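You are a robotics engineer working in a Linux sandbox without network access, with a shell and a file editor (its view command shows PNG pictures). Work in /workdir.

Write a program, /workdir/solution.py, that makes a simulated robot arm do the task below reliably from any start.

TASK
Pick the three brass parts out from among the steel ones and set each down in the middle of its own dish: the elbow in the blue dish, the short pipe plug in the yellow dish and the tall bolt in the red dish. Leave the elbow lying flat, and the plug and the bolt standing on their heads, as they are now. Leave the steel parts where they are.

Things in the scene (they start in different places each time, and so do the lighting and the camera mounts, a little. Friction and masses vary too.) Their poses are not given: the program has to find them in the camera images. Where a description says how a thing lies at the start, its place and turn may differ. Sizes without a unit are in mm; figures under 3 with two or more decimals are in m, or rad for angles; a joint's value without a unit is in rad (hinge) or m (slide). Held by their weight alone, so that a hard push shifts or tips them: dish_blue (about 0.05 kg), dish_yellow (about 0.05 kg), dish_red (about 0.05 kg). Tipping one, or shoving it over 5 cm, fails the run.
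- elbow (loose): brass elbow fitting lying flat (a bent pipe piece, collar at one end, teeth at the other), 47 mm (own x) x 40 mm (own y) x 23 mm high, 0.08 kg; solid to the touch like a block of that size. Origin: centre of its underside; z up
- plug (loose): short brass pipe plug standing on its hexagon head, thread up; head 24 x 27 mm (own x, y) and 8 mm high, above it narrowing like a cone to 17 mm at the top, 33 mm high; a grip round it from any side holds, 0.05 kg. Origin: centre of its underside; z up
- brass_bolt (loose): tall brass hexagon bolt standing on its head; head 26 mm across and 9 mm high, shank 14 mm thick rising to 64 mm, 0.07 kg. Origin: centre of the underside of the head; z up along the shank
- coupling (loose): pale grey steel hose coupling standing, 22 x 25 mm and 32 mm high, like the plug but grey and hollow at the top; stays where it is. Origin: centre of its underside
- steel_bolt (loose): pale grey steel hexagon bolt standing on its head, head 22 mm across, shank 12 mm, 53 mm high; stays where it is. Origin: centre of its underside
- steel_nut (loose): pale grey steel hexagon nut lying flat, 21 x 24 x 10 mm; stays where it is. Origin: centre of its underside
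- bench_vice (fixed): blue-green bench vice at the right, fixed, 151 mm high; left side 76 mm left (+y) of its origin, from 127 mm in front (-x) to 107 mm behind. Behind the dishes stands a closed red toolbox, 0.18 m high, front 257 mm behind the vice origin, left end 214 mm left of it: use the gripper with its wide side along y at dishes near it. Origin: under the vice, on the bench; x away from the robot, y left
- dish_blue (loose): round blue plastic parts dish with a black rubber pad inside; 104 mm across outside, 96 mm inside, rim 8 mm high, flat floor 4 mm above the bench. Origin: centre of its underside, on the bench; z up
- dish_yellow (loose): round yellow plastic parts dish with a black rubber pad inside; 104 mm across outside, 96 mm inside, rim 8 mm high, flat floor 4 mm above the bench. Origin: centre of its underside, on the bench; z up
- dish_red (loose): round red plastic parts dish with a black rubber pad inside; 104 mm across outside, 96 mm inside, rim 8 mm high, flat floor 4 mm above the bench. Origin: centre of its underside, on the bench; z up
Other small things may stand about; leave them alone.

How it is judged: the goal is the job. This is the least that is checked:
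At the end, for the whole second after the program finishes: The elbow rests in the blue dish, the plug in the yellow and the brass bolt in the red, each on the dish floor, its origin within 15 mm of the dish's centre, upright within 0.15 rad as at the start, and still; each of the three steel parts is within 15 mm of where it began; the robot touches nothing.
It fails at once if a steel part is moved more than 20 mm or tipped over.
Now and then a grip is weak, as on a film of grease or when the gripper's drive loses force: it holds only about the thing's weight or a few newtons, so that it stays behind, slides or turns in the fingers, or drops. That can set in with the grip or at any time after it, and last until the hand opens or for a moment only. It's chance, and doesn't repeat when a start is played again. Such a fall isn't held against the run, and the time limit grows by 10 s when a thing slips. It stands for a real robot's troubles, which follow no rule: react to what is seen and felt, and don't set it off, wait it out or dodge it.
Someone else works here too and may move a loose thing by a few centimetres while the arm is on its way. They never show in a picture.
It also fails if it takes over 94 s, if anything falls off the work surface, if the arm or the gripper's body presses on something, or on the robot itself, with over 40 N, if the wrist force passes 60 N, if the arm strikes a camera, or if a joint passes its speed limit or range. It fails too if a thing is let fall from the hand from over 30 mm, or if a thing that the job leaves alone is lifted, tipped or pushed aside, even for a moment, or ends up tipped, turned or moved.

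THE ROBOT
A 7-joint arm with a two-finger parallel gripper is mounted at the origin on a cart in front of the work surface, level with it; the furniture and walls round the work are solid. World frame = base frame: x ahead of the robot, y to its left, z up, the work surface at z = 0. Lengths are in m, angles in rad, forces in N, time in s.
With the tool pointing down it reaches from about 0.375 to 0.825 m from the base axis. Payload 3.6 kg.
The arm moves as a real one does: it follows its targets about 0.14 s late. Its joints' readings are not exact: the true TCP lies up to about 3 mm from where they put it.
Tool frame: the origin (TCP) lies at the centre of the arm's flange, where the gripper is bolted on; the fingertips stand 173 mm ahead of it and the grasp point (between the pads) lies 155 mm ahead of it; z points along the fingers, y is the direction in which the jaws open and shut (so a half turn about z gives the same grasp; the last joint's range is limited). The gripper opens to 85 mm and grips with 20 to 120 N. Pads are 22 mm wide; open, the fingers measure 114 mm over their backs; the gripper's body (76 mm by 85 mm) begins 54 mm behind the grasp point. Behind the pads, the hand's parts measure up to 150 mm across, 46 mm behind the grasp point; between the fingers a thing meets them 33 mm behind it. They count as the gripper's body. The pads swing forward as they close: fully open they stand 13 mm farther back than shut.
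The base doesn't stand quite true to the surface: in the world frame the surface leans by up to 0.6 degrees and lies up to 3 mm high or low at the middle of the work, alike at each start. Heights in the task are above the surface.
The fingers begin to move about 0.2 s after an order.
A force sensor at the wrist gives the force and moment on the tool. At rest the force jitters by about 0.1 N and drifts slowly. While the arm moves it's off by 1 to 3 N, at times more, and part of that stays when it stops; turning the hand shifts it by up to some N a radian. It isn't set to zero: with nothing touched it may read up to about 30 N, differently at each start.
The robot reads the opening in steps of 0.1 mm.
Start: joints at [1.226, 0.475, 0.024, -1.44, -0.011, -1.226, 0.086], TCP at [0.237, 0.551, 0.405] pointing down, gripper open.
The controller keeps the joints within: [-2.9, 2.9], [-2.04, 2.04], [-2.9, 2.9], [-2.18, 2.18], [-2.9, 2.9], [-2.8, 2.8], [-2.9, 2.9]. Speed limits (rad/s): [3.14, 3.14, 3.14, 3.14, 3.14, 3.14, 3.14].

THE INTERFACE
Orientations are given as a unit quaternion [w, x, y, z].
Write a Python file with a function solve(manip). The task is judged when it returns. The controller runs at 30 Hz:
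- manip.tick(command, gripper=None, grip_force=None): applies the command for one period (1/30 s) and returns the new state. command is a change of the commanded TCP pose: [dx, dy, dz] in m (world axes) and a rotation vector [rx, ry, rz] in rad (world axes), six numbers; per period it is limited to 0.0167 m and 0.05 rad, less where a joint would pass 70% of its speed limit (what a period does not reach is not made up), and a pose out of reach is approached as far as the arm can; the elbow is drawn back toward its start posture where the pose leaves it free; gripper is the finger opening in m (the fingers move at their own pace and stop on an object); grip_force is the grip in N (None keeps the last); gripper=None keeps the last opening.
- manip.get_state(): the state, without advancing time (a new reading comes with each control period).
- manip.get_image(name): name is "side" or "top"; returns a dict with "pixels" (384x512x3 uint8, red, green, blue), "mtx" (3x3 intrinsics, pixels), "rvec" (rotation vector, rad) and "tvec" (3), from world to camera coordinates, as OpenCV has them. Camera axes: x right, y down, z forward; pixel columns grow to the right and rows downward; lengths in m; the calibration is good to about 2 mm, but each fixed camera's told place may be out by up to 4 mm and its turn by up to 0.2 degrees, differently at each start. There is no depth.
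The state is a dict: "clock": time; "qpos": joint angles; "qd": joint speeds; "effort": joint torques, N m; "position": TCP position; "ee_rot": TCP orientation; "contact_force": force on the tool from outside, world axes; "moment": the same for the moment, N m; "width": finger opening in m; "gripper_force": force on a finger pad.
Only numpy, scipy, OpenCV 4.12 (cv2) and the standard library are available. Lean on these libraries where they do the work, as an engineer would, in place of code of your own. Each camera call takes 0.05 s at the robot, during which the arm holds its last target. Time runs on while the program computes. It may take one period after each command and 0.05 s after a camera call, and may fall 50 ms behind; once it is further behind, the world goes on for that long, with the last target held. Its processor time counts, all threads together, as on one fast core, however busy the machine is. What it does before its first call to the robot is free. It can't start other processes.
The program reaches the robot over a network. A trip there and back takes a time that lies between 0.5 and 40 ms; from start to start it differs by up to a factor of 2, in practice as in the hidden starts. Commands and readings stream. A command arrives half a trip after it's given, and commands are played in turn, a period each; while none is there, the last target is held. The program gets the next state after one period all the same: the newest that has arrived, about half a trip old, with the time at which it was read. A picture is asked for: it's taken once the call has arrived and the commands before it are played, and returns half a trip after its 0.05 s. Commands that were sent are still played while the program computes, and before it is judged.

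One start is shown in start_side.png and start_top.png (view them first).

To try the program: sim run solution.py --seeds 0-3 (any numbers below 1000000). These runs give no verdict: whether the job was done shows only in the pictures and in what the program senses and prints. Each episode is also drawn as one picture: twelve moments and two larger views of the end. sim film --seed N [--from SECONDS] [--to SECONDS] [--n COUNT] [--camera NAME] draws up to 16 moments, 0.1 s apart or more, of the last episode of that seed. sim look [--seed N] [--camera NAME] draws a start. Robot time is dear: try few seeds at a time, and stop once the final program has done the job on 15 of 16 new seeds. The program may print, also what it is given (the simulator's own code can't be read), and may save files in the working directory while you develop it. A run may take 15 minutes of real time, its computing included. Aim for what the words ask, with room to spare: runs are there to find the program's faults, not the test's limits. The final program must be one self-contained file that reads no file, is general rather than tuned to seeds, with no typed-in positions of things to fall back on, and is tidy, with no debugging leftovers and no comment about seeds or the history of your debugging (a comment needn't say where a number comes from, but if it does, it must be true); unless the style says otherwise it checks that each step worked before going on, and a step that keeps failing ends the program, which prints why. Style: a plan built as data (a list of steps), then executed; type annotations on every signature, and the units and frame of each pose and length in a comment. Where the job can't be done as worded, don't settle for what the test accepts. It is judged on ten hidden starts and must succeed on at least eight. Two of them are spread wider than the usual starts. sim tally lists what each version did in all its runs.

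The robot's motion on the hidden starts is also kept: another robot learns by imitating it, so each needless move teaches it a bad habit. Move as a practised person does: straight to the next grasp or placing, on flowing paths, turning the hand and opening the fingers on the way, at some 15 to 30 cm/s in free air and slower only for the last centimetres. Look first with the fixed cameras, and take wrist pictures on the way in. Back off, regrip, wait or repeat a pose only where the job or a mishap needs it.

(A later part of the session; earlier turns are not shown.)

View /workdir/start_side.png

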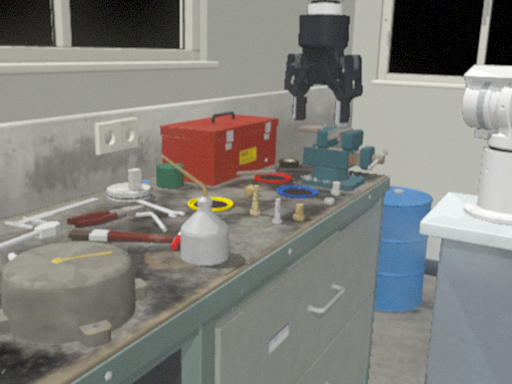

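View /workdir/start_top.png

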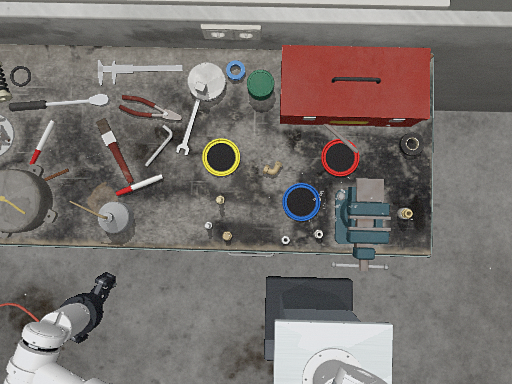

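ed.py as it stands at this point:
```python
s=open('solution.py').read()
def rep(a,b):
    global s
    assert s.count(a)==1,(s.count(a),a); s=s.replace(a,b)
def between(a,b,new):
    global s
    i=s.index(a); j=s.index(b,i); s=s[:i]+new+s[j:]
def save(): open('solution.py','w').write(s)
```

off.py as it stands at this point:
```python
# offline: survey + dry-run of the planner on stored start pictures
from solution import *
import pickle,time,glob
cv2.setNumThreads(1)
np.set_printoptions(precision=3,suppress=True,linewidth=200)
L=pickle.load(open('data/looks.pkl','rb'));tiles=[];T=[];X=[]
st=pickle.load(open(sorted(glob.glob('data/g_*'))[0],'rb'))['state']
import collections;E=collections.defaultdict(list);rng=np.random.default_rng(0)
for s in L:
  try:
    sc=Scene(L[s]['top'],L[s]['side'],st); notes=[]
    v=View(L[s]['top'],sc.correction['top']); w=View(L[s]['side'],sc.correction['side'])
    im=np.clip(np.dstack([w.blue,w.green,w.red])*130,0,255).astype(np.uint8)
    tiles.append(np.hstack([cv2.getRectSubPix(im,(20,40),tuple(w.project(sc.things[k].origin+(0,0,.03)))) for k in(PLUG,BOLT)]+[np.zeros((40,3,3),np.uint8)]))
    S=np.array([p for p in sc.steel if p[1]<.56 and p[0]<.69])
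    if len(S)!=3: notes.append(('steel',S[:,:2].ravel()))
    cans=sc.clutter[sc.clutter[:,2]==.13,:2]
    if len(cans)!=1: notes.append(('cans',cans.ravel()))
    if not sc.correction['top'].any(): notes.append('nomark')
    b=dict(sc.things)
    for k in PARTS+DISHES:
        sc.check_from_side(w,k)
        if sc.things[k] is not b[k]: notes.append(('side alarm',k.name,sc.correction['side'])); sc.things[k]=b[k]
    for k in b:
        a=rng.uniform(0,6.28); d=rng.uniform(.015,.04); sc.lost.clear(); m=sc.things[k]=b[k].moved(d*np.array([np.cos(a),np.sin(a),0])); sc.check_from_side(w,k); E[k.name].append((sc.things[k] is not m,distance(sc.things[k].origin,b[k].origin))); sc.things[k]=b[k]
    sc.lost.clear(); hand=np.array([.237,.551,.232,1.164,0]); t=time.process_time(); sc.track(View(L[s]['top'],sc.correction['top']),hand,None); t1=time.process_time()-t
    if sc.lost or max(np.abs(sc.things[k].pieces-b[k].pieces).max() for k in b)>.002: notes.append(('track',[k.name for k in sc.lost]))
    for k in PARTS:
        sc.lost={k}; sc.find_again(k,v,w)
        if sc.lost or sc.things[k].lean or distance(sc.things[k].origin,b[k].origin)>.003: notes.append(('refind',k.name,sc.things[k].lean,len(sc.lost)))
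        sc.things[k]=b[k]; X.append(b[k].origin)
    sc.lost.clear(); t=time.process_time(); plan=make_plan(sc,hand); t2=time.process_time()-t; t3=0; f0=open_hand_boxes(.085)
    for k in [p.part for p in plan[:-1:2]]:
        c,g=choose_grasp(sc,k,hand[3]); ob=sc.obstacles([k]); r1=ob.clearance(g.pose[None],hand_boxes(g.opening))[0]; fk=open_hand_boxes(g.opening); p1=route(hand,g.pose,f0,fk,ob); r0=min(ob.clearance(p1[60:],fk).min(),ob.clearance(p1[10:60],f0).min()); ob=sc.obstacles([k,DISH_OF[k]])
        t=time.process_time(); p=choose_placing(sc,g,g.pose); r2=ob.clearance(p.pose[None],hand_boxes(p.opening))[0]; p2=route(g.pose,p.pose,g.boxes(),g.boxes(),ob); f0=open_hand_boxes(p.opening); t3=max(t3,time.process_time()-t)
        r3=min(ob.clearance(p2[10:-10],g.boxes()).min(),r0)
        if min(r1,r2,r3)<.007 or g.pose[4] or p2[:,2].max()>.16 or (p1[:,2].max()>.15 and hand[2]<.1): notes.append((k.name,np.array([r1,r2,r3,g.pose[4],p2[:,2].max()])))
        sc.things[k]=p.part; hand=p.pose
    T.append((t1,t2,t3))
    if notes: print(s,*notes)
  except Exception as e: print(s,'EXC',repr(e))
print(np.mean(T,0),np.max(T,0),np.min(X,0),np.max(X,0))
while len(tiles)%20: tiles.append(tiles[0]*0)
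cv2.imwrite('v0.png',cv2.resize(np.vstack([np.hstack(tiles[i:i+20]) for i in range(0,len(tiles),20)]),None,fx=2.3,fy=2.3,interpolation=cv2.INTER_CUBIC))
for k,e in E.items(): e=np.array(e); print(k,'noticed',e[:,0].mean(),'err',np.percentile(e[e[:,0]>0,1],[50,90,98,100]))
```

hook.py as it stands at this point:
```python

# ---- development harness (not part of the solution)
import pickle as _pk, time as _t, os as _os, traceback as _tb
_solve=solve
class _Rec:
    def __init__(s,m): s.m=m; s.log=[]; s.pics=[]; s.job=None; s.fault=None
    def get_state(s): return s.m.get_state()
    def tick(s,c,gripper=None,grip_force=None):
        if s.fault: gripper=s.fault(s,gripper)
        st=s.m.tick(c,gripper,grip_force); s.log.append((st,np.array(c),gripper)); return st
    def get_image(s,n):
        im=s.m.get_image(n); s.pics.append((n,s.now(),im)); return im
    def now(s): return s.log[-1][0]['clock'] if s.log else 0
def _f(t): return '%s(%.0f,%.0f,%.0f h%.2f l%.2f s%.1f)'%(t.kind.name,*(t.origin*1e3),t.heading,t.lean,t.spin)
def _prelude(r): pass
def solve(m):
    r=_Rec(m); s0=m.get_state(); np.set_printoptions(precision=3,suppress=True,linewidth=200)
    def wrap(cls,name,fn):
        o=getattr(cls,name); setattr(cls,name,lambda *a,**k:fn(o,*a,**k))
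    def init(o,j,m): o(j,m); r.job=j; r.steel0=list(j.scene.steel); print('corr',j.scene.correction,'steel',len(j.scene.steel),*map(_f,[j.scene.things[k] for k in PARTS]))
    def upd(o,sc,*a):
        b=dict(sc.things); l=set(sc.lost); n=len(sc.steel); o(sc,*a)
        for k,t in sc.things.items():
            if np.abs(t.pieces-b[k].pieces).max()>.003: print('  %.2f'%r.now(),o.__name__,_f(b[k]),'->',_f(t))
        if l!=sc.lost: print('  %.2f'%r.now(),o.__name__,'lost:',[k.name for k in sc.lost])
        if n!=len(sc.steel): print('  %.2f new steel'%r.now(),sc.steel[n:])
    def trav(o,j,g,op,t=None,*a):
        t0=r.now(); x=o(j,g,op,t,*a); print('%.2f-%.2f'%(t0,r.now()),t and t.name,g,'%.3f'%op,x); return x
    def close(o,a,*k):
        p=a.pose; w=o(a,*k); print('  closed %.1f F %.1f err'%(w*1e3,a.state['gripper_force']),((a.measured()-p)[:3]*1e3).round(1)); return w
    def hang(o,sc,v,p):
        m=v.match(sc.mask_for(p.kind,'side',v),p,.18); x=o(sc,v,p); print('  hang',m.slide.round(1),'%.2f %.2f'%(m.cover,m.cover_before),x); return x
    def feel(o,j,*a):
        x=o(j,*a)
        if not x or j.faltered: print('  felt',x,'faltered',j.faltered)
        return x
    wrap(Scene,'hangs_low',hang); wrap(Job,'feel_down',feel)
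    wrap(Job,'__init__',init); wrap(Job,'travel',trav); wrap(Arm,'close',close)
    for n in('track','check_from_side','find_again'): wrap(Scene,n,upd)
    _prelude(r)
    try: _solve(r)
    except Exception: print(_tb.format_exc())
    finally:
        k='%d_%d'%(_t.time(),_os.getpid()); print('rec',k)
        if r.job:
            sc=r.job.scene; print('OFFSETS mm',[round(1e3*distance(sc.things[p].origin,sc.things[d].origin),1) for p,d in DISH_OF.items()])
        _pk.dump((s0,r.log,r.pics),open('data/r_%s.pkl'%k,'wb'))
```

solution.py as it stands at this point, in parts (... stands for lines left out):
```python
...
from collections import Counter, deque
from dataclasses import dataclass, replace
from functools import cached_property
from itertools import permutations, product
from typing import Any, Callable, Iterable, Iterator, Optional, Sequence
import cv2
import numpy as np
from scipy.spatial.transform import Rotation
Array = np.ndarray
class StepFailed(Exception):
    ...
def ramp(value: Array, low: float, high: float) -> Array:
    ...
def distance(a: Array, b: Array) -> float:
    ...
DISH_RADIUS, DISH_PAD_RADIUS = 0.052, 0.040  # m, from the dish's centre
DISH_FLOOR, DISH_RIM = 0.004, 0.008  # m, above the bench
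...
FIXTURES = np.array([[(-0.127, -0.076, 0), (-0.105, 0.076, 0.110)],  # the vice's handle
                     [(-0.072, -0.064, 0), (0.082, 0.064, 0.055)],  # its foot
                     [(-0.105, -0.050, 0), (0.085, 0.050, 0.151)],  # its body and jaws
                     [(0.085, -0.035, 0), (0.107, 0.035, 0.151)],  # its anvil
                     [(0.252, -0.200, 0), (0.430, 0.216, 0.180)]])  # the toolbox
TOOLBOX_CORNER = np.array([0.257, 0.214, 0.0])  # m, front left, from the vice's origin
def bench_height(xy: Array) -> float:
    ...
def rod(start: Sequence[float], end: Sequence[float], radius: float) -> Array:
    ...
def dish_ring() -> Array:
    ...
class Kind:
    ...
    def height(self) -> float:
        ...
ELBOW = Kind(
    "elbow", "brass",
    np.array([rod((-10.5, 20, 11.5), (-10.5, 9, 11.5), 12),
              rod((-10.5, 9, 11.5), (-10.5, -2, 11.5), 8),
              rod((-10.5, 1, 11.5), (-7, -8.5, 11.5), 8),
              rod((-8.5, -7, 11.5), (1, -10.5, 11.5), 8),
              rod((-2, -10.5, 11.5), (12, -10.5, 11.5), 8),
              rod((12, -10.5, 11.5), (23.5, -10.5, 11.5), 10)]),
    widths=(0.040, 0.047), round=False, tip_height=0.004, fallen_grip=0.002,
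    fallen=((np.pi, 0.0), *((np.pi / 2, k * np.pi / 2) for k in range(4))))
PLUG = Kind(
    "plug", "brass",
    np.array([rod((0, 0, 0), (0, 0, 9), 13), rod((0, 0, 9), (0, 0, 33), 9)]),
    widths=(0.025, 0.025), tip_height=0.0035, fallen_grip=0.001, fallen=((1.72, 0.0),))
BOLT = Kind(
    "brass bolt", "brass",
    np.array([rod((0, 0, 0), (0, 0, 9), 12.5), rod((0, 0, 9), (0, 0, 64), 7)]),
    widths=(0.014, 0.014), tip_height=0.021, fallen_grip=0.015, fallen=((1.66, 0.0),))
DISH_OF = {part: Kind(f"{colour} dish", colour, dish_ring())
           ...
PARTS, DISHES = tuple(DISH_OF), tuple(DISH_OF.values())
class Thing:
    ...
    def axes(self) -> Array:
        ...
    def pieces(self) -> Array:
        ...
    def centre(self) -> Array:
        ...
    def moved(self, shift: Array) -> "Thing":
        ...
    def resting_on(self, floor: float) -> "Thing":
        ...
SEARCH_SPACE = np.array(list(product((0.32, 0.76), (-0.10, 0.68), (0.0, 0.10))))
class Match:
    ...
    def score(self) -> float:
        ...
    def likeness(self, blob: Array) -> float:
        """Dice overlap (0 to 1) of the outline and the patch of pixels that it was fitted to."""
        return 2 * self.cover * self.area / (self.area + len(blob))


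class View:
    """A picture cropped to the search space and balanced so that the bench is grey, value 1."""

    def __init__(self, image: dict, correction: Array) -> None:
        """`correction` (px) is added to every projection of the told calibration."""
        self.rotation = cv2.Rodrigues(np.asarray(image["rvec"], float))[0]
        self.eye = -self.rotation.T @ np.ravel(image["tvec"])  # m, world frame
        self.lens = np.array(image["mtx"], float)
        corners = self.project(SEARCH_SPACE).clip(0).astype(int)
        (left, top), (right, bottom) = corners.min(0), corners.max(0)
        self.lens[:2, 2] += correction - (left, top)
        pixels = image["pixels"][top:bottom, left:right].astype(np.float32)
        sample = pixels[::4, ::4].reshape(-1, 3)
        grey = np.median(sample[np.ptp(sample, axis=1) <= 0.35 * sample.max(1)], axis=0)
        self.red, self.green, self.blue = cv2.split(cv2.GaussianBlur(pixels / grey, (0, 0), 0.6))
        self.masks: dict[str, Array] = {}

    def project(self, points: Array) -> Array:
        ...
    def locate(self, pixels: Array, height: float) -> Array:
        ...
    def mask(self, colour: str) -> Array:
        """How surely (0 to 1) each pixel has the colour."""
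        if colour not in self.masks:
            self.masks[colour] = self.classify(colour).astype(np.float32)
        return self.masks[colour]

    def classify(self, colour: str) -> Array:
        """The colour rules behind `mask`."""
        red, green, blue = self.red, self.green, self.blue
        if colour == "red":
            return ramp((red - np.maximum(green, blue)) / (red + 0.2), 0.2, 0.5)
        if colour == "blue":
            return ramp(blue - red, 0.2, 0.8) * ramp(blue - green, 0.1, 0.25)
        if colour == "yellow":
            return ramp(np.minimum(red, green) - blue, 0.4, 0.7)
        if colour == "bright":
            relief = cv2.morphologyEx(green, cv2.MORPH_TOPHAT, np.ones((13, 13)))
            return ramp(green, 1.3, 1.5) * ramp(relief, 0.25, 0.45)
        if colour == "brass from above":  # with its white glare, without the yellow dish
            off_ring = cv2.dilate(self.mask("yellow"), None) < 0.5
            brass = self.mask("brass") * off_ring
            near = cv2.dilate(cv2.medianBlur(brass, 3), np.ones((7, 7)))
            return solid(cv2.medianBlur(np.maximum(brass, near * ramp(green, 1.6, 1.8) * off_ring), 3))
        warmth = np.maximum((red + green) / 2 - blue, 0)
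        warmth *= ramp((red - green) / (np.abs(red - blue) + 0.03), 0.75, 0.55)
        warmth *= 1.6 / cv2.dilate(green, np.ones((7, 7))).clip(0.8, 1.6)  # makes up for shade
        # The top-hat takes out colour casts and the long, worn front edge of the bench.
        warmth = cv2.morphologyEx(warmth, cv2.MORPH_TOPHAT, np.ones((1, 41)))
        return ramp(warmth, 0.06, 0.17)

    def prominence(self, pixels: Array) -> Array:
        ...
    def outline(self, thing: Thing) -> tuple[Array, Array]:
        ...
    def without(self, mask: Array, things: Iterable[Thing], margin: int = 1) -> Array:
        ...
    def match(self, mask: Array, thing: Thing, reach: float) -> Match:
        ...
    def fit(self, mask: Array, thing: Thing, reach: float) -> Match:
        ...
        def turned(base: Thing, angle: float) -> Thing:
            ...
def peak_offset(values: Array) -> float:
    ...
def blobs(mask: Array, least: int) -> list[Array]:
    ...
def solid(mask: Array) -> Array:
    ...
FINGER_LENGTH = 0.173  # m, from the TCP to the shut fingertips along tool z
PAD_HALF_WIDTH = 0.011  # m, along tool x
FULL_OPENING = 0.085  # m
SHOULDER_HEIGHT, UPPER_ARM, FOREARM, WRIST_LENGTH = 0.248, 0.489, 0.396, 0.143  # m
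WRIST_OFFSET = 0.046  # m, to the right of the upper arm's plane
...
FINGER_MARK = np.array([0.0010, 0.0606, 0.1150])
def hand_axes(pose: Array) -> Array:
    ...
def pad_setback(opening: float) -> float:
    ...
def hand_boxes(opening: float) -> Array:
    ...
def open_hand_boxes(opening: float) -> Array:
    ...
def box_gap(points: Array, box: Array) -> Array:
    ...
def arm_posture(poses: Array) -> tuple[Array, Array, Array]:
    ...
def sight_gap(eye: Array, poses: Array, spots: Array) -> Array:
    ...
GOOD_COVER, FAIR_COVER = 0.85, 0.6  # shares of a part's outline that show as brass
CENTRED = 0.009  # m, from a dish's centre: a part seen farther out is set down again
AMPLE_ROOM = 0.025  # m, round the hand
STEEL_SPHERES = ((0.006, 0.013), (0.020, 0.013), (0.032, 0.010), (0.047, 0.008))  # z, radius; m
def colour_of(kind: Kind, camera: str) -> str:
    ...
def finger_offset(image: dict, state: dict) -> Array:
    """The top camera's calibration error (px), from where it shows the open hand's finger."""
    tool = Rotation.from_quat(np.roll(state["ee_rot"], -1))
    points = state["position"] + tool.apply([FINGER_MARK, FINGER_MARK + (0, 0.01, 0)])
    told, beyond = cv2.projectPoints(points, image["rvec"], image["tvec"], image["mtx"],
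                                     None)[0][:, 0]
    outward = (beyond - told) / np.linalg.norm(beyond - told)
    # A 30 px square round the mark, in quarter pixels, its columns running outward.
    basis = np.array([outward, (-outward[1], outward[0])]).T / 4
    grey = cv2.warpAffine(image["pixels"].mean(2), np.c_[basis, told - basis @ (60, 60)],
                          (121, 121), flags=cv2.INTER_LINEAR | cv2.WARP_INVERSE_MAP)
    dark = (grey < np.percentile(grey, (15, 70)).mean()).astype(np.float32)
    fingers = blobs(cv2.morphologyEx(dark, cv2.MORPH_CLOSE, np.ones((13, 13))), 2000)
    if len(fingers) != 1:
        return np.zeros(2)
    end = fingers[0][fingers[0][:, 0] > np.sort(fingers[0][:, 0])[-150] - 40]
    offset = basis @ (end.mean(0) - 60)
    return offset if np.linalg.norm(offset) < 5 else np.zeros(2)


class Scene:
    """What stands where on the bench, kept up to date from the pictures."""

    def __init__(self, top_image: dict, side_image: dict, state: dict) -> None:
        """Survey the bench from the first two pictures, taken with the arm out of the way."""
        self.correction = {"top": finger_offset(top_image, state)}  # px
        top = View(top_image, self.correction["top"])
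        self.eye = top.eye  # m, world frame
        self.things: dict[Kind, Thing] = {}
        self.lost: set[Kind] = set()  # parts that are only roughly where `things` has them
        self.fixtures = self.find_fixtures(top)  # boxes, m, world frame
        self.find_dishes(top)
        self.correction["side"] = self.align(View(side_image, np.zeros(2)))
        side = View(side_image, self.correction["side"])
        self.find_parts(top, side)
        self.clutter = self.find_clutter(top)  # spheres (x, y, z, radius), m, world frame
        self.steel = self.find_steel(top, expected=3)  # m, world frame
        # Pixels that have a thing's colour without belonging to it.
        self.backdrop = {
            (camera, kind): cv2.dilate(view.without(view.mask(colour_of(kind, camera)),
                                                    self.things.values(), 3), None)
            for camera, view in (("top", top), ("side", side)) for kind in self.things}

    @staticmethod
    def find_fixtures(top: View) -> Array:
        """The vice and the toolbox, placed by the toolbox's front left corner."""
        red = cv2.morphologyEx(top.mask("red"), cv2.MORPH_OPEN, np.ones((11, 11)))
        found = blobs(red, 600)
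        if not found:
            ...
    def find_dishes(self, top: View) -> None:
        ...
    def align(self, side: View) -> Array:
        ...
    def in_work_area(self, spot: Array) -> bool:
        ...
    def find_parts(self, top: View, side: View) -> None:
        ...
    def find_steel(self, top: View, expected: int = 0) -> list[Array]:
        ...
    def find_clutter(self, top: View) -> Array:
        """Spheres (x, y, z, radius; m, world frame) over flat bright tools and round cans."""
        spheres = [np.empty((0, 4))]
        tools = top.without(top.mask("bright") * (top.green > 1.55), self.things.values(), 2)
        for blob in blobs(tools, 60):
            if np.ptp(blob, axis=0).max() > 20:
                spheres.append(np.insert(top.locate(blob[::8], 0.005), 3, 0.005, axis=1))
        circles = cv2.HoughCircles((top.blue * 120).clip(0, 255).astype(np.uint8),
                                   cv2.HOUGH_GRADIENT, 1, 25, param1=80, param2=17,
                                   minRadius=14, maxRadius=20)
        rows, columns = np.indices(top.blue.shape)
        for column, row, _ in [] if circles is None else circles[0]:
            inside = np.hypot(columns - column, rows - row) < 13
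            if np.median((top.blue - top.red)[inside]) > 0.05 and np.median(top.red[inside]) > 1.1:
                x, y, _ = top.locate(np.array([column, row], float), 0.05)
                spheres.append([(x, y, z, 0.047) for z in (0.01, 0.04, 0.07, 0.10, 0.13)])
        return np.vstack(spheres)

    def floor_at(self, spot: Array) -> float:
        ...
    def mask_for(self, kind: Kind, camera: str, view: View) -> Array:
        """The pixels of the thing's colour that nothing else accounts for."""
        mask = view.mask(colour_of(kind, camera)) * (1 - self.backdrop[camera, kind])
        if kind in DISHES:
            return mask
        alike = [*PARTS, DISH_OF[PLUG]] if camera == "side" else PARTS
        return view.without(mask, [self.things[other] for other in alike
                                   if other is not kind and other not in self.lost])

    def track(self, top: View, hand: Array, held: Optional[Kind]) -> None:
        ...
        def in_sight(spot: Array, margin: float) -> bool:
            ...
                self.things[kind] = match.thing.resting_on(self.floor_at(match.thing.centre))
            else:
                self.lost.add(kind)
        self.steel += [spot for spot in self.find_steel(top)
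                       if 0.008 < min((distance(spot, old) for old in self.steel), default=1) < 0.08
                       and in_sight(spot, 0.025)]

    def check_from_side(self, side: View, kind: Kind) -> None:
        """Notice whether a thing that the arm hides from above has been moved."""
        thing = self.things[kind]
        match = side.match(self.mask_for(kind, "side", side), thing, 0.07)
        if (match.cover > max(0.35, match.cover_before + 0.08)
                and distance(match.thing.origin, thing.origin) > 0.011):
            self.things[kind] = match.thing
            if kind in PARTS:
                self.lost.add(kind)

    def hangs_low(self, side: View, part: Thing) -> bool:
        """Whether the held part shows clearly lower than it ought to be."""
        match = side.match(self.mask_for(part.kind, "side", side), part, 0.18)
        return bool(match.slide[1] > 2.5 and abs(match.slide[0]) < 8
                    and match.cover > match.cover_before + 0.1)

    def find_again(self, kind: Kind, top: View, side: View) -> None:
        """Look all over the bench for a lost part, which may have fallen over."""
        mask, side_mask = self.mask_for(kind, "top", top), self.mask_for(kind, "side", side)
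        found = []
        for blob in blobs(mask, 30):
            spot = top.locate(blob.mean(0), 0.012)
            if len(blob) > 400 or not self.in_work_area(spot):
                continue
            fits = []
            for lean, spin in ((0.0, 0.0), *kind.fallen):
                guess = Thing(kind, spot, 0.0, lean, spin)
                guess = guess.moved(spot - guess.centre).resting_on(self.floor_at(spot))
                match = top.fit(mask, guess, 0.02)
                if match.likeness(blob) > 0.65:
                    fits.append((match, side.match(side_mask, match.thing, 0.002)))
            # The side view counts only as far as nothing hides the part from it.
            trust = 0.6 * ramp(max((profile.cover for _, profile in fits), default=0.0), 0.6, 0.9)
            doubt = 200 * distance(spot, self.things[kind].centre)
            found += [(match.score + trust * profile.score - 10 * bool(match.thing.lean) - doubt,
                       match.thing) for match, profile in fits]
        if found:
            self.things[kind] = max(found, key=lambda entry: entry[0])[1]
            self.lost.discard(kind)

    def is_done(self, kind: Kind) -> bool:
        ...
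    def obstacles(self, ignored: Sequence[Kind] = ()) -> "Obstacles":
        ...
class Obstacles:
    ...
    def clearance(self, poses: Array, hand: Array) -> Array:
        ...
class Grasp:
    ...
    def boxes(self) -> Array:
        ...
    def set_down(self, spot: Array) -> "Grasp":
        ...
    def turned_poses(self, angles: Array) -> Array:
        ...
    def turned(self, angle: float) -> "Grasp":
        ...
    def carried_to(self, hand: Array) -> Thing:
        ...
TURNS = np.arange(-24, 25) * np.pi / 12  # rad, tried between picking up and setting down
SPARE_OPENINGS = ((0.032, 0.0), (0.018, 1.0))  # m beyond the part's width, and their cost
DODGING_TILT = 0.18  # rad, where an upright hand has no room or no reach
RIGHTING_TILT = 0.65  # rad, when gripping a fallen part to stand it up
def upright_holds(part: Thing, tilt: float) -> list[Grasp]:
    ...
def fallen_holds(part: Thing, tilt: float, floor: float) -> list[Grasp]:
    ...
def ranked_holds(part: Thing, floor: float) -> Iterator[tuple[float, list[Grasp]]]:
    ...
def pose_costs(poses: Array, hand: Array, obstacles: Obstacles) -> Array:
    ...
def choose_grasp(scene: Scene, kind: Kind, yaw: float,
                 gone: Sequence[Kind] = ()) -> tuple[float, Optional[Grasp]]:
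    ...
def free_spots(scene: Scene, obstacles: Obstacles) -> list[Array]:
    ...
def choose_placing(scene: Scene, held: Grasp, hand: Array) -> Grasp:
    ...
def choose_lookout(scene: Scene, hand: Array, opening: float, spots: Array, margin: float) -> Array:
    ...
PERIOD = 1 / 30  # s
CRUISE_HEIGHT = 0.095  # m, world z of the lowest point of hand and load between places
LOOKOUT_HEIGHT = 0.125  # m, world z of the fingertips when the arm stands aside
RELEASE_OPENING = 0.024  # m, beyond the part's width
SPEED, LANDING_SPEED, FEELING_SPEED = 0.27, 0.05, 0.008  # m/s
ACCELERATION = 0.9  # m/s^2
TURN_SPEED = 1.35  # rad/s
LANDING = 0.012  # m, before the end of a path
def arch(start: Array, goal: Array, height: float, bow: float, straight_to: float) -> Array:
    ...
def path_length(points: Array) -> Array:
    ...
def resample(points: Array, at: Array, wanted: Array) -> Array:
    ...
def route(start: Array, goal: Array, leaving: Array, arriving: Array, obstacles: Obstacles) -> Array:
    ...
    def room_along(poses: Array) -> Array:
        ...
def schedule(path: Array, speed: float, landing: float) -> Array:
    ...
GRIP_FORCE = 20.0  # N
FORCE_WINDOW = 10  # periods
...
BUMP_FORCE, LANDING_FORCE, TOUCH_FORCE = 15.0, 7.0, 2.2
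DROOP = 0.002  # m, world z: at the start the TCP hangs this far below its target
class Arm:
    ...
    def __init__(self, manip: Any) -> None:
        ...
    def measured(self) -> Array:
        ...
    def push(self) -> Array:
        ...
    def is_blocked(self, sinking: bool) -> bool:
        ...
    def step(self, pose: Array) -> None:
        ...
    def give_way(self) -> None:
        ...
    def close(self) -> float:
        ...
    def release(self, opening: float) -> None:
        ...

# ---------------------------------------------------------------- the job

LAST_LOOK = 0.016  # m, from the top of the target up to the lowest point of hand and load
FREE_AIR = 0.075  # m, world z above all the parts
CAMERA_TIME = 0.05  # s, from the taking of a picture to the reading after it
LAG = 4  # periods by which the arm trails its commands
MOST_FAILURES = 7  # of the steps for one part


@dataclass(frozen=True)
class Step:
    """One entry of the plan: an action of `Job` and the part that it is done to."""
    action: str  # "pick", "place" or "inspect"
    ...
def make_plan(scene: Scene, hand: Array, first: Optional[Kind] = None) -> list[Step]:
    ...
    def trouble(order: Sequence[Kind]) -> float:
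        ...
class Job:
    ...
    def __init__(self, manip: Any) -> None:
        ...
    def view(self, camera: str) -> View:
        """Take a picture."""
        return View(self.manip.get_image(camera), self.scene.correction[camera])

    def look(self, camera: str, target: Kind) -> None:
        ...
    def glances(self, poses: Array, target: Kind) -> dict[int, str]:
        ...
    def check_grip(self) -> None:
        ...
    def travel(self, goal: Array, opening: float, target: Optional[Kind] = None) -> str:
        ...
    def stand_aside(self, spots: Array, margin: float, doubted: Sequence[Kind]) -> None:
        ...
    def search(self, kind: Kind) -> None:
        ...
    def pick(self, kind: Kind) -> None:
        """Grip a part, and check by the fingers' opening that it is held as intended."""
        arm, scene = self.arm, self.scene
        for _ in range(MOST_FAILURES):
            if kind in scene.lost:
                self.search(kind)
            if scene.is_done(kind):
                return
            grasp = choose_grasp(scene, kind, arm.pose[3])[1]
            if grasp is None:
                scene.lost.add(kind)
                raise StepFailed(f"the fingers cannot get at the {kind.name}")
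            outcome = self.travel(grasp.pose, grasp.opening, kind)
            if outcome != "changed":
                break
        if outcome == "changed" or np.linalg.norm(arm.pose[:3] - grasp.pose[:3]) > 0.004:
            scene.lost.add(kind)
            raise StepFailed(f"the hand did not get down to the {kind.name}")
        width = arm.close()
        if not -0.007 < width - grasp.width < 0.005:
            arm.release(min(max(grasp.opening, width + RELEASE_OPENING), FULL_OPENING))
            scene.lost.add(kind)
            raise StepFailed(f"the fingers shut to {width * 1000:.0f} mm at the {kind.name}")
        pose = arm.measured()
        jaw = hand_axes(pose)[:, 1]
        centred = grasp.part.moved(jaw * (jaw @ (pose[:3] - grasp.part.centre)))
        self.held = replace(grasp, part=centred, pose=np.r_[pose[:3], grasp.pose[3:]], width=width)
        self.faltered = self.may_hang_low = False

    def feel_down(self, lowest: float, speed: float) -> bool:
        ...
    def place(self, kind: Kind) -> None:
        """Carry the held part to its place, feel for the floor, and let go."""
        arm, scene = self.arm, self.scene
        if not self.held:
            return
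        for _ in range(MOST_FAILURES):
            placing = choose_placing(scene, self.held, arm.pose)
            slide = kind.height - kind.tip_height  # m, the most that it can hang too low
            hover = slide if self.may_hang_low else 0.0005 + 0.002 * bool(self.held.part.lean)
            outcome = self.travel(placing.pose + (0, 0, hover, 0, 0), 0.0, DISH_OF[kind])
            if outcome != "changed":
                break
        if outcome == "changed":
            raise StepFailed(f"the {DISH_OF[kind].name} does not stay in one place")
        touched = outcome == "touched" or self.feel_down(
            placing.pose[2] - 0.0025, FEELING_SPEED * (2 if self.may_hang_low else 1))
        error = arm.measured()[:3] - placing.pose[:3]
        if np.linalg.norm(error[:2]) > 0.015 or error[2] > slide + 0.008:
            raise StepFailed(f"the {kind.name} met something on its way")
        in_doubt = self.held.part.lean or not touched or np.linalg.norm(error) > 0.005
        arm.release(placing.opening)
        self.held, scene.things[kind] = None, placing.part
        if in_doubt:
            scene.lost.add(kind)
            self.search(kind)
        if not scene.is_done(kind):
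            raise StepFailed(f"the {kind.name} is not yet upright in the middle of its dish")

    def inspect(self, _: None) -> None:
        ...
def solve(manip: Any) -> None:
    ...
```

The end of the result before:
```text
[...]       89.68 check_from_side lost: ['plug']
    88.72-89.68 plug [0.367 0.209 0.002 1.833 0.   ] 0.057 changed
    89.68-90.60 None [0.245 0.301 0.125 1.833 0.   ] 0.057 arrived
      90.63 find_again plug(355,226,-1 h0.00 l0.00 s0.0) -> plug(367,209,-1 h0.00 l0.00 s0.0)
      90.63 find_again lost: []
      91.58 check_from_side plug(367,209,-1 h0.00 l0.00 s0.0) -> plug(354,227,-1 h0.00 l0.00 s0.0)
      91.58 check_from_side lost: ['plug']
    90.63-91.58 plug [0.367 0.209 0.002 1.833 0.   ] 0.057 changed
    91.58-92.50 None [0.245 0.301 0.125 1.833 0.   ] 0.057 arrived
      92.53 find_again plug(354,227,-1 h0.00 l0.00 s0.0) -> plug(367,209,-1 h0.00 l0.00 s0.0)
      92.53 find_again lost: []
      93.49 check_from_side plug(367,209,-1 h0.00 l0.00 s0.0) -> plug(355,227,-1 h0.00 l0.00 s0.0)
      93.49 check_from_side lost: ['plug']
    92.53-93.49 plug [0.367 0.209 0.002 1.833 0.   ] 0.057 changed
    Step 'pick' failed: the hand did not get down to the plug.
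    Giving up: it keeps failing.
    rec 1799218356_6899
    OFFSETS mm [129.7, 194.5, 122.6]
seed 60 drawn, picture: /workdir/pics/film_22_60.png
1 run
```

```bash
cd /workdir; rm data/r_1799218356_6899.pkl; cat > t6.py <<'E'
from solution import *
import pickle,sys
s0,log,p=pickle.load(open(f'data/r_{sys.argv[1]}.pkl','rb')); sc=Scene(p[0][2],p[1][2],s0); rows=[]
for n,t,im in p:
    if n=='top' and (t==0 or float(sys.argv[2])<t<float(sys.argv[3])):
        v=View(im,sc.correction['top']); f=lambda a:cv2.resize(np.clip(a,0,255).astype(np.uint8)[-140:,:310],(930,420),interpolation=cv2.INTER_NEAREST)
        rows.append(np.hstack([f(x) for x in (np.dstack([v.blue,v.green,v.red])*110,np.dstack([sc.backdrop['top',PLUG],v.mask('brass from above'),v.mask('yellow')])*255)]))
cv2.imwrite('v.png',np.vstack(rows))
E
python3 t6.py 1799218045_6835 14.9 18.2
```

View /workdir/v.png

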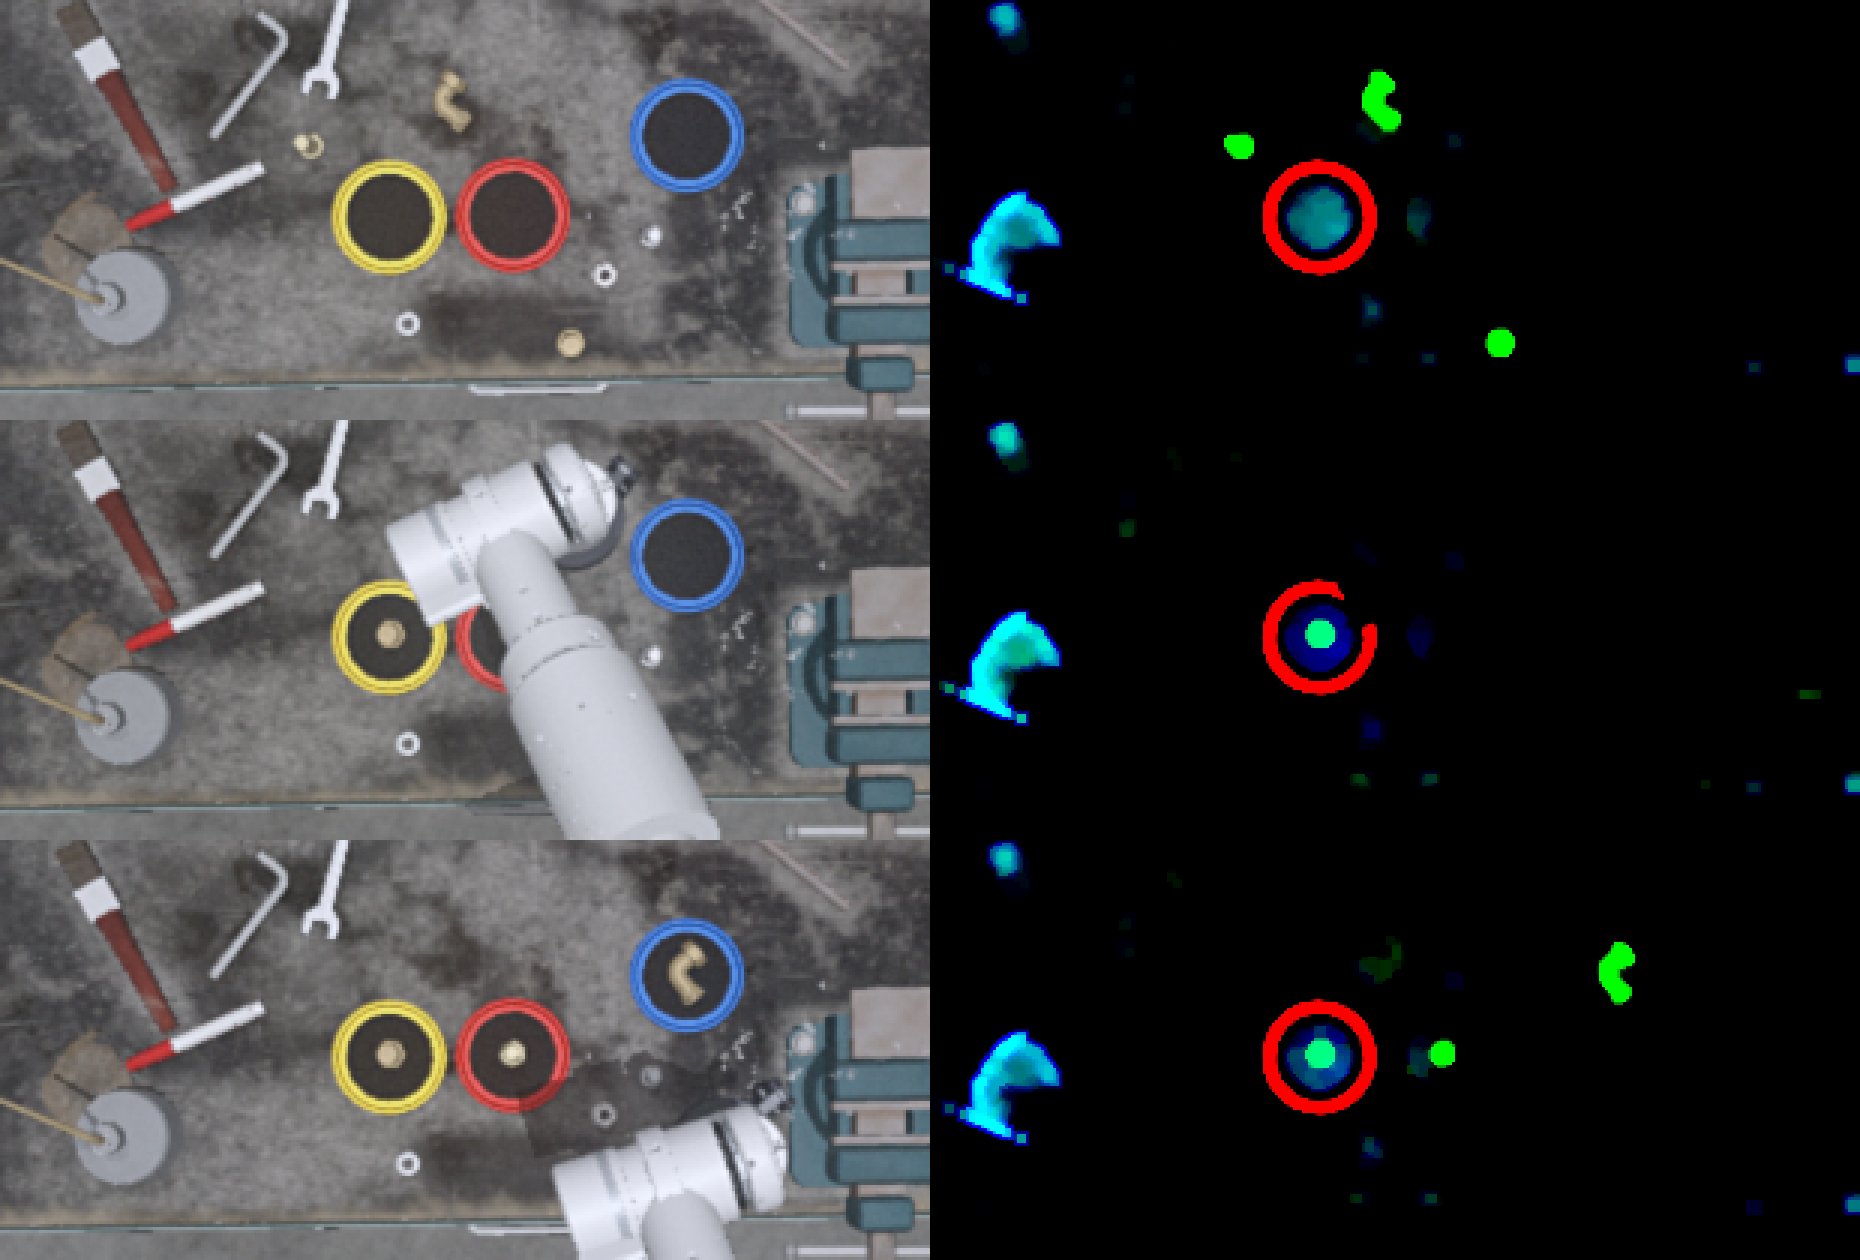

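```bash
cd /workdir; python3 - <<'E'
from ed import *
rep('''correction: Array) -> None:
        """`correction` (px) is added to every projection of the told calibration."""''','''correction: Array, grey: Optional[Array] = None) -> None:
        """`correction` (px) is added to every projection; `grey` is the bench's colour, if known."""''')
between("        sample = pixels","        self.masks:",'''        if grey is None:
            sample = pixels[::4, ::4].reshape(-1, 3)
            grey = np.median(sample[np.ptp(sample, axis=1) <= 0.35 * sample.max(1)], axis=0)
        self.correction, self.grey = correction, grey
        self.red, self.green, self.blue = cv2.split(cv2.GaussianBlur(pixels / grey, (0, 0), 0.6))
''')
between('''        if colour == "bright":''',"        warmth = np.max",'''        relief = cv2.morphologyEx(green, cv2.MORPH_TOPHAT, np.ones((13, 13)))
        if colour == "bright":
            return ramp(green, 1.45, 1.65) * ramp(relief, 0.25, 0.45)
        if colour == "brass from above":  # with its white glare, without the dishes' rings and pads
            off_ring = cv2.dilate(self.mask("yellow"), None) < 0.5
            off_pad = np.maximum(ramp(green, 0.68, 0.82), ramp(relief / (green + 0.01), 0.15, 0.3))
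            brass = self.mask("brass") * off_ring * off_pad
            glare = cv2.dilate(cv2.medianBlur(brass, 3), np.ones((7, 7))) * ramp(green, 1.6, 1.8)
            return solid(cv2.medianBlur(np.maximum(brass, glare * off_ring), 3))
''')
rep('top.mask("bright") * (top.green > 1.55)','top.mask("bright")')
between('''        self.correction = {"top"''',"    @staticmethod",'''        top = View(top_image, finger_offset(top_image, state))
        self.eye = top.eye  # m, world frame
        self.things: dict[Kind, Thing] = {}
        self.lost: set[Kind] = set()  # parts that are only roughly where `things` has them
        self.fixtures = self.find_fixtures(top)  # boxes, m, world frame
        self.find_dishes(top)
        side = View(side_image, self.align(View(side_image, np.zeros(2))))
        self.find_parts(top, side)
        self.clutter = self.find_clutter(top)  # spheres (x, y, z, radius), m, world frame
        self.steel = self.find_steel(top, expected=3)  # m, world frame
        self.first = {"top": top, "side": side}
        # Pixels that have a thing's colour without belonging to it.
        self.backdrop = {
            (camera, kind): cv2.dilate(view.without(view.mask(colour_of(kind, camera)),
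                                                    self.things.values(), 3), None) > 0.4
            for camera, view in self.first.items() for kind in self.things}
        # Where (m, world frame) the side camera put each thing when both cameras last saw it.
        self.side_places = {kind: self.match_from_side(side, kind).thing.origin
                            for kind in self.things}
        self.side_alarms: Counter = Counter()

    def view(self, camera: str, image: dict) -> View:
        """A new picture, calibrated and balanced like the first from that camera."""
        return View(image, self.first[camera].correction, self.first[camera].grey)

''')
rep('''        mask = view.mask(colour_of(kind, camera)) * (1 - self.backdrop[camera, kind])
''','''        covered = view.green > 1.35 * self.first[camera].green + 0.1
        mask = view.mask(colour_of(kind, camera)) * (covered | ~self.backdrop[camera, kind])
''')
between("    def check_from_side","    def hangs_low",'''    def match_from_side(self, side: View, kind: Kind) -> Match:
        """Where the side camera shows a thing, near its known place."""
        return side.match(self.mask_for(kind, "side", side), self.things[kind], 0.07)

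    def check_from_side(self, side: View, kind: Kind) -> None:
        """Notice whether a thing that the arm hides from above has been moved.

        That places a dish well enough, but a part needs a look from above. Things can hide
        one another from the side, so this camera is believed only twice about each.
        """
        match = self.match_from_side(side, kind)
        origin = match.thing.origin
        if (match.cover > max(0.35, match.cover_before + 0.08) and self.side_alarms[kind] < 2
                and distance(origin, self.things[kind].origin) > 0.011
                and distance(origin, self.side_places[kind]) > 0.009):
            self.side_alarms[kind] += 1
            self.things[kind] = match.thing
            if kind in PARTS:
                self.lost.add(kind)

''')
rep('''            self.lost.discard(kind)
''','''            self.lost.discard(kind)
            self.side_places[kind] = self.match_from_side(side, kind).thing.origin
''')
rep("return View(self.manip.get_image(camera), self.scene.correction[camera])","return self.scene.view(camera, self.manip.get_image(camera))")
rep('''        for _ in range(MOST_FAILURES):
            if kind in scene.lost''','''        for _ in range(MOST_CHANGES):
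            if kind in scene.lost''')
rep("for _ in range(MOST_FAILURES):","for _ in range(MOST_CHANGES):")
rep("MOST_FAILURES = 7","MOST_CHANGES = 4  # of aim within one step\nMOST_FAILURES = 6")
save()
E
sed -i "s/sc.correction\[\('[a-z]*'\)\]/sc.first[\1].correction/g" off.py he.py mark.py t6.py; sed -i "s/'corr',j.scene.correction,//; s/print('  hang',\(.*\)); return x/x and print('  hang',\1); return x/; s/r.pics),open/r.pics[:60]),open/" hook.py
sed -i 's/sc.check_from_side(w,k); E/sc.side_places[k]=sc.side_places[k]+m.origin-b[k].origin; sc.check_from_side(w,k); E/' off.py
cat > paste.py <<'E'
from solution import *
import pickle,glob
L=pickle.load(open('data/looks.pkl','rb')); st=pickle.load(open(sorted(glob.glob('data/g_*'))[0],'rb'))['state']; bad=0
for s in L:
    sc=Scene(L[s]['top'],L[s]['side'],st); v=sc.first['top']; px=L[s]['top']['pixels']; off=L[s]['top']['mtx'][:2,2]+v.correction-v.lens[:2,2]; new=px.astype(np.float32); want={}; sh=np.zeros(px.shape[:2],np.float32)
    for k,d in DISH_OF.items():
        a,c=v.outline(sc.things[k]); c=np.rint(c+off).astype(int); t=c+np.rint(v.project(sc.things[d].origin)-v.project(sc.things[k].origin)).astype(int); h,w=a.shape; a=a[...,None]
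        new[t[1]:t[1]+h,t[0]:t[0]+w]=a*px[c[1]:c[1]+h,c[0]:c[0]+w]+(1-a)*new[t[1]:t[1]+h,t[0]:t[0]+w]
        want[k]=replace(sc.things[k],origin=sc.things[d].origin+(0,0,.004)); cv2.circle(sh,tuple(t+6),25,1,-1)
    for shade in (1,.55,.4):
        sc.things.update(want); sc.lost.clear(); u=sc.view('top',dict(L[s]['top'],pixels=new*(1-(1-shade)*sh[...,None]))); sc.track(u,np.array([.237,.551,.232,1.164,0]),None); l=[k.name for k in sc.lost]
        blank=sc.view('side',dict(L[s]['side'],pixels=px*0+100))
        for k in PARTS: sc.find_again(k,u,blank)
        w=[(k.name,sc.things[k].lean,k in sc.lost) for k in PARTS if not sc.is_done(k)]
        if l or w: print(s,shade,l,w); bad+=1
print(bad)
E
OMP_NUM_THREADS=1 python3 off.py | cut -c1-160 | grep -v "^[0-9]* ('[epb]"; OMP_NUM_THREADS=1 python3 paste.py | tail -40
```

```text
57 nomark
178 nomark
[0.012 0.017 0.008] [0.017 0.04  0.027] [ 0.359  0.013 -0.001] [0.607 0.485 0.001]
blue dish noticed 1.0 err [0.002 0.004 0.005 0.006]
yellow dish noticed 1.0 err [0.001 0.003 0.005 0.007]
red dish noticed 1.0 err [0.002 0.004 0.005 0.007]
elbow noticed 0.965 err [0.004 0.008 0.019 0.032]
plug noticed 0.905 err [0.004 0.009 0.015 0.039]
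brass bolt noticed 0.955 err [0.003 0.009 0.028 0.077]
159 0.4 [] [('plug', 1.72, False)]
160 0.55 ['brass bolt'] [('brass bolt', 0.0, False)]
160 0.4 ['brass bolt'] [('brass bolt', 0.0, False)]
162 0.4 [] [('brass bolt', 1.66, False)]
163 0.4 [] [('brass bolt', 0.0, False)]
166 0.4 [] [('brass bolt', 1.66, False)]
168 1 [] [('brass bolt', 0.0, False)]
168 0.55 [] [('brass bolt', 0.0, False)]
168 0.4 [] [('brass bolt', 0.0, False)]
169 0.55 ['brass bolt'] [('brass bolt', 0.0, False)]
169 0.4 ['brass bolt'] [('brass bolt', 0.0, False)]
171 1 [] [('plug', 1.72, False)]
171 0.55 [] [('plug', 1.72, False)]
171 0.4 [] [('plug', 1.72, False)]
172 0.55 [] [('plug', 1.72, False)]
172 0.4 [] [('plug', 1.72, False), ('brass bolt', 0.0, False)]
173 0.4 [] [('plug', 1.72, False)]
175 0.4 [] [('plug', 1.72, False)]
176 0.4 [] [('brass bolt', 0.0, False)]
177 1 [] [('plug', 1.72, False)]
177 0.55 ['plug'] [('plug', 1.72, False)]
177 0.4 [] [('plug', 1.72, False)]
178 0.55 [] [('brass bolt', 0.0, False)]
178 0.4 [] [('brass bolt', 0.0, False)]
179 0.4 [] [('brass bolt', 0.0, False)]
181 0.4 [] [('brass bolt', 0.0, False)]
183 0.55 [] [('brass bolt', 0.0, False)]
183 0.4 [] [('brass bolt', 0.0, False)]
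185 0.55 ['brass bolt'] [('brass bolt', 1.66, False)]
185 0.4 [] [('plug', 1.72, False), ('brass bolt', 0.0, False)]
186 0.55 [] [('brass bolt', 1.66, False)]
186 0.4 [] [('brass bolt', 1.66, False)]
189 0.4 [] [('brass bolt', 0.0, False)]
190 0.4 [] [('plug', 1.72, False)]
191 0.4 [] [('brass bolt', 0.0, False)]
192 0.4 [] [('elbow', 0.0, False)]
194 0.4 [] [('brass bolt', 0.0, False)]
196 0.4 ['brass bolt'] []
198 0.4 [] [('brass bolt', 0.0, False)]
197
```

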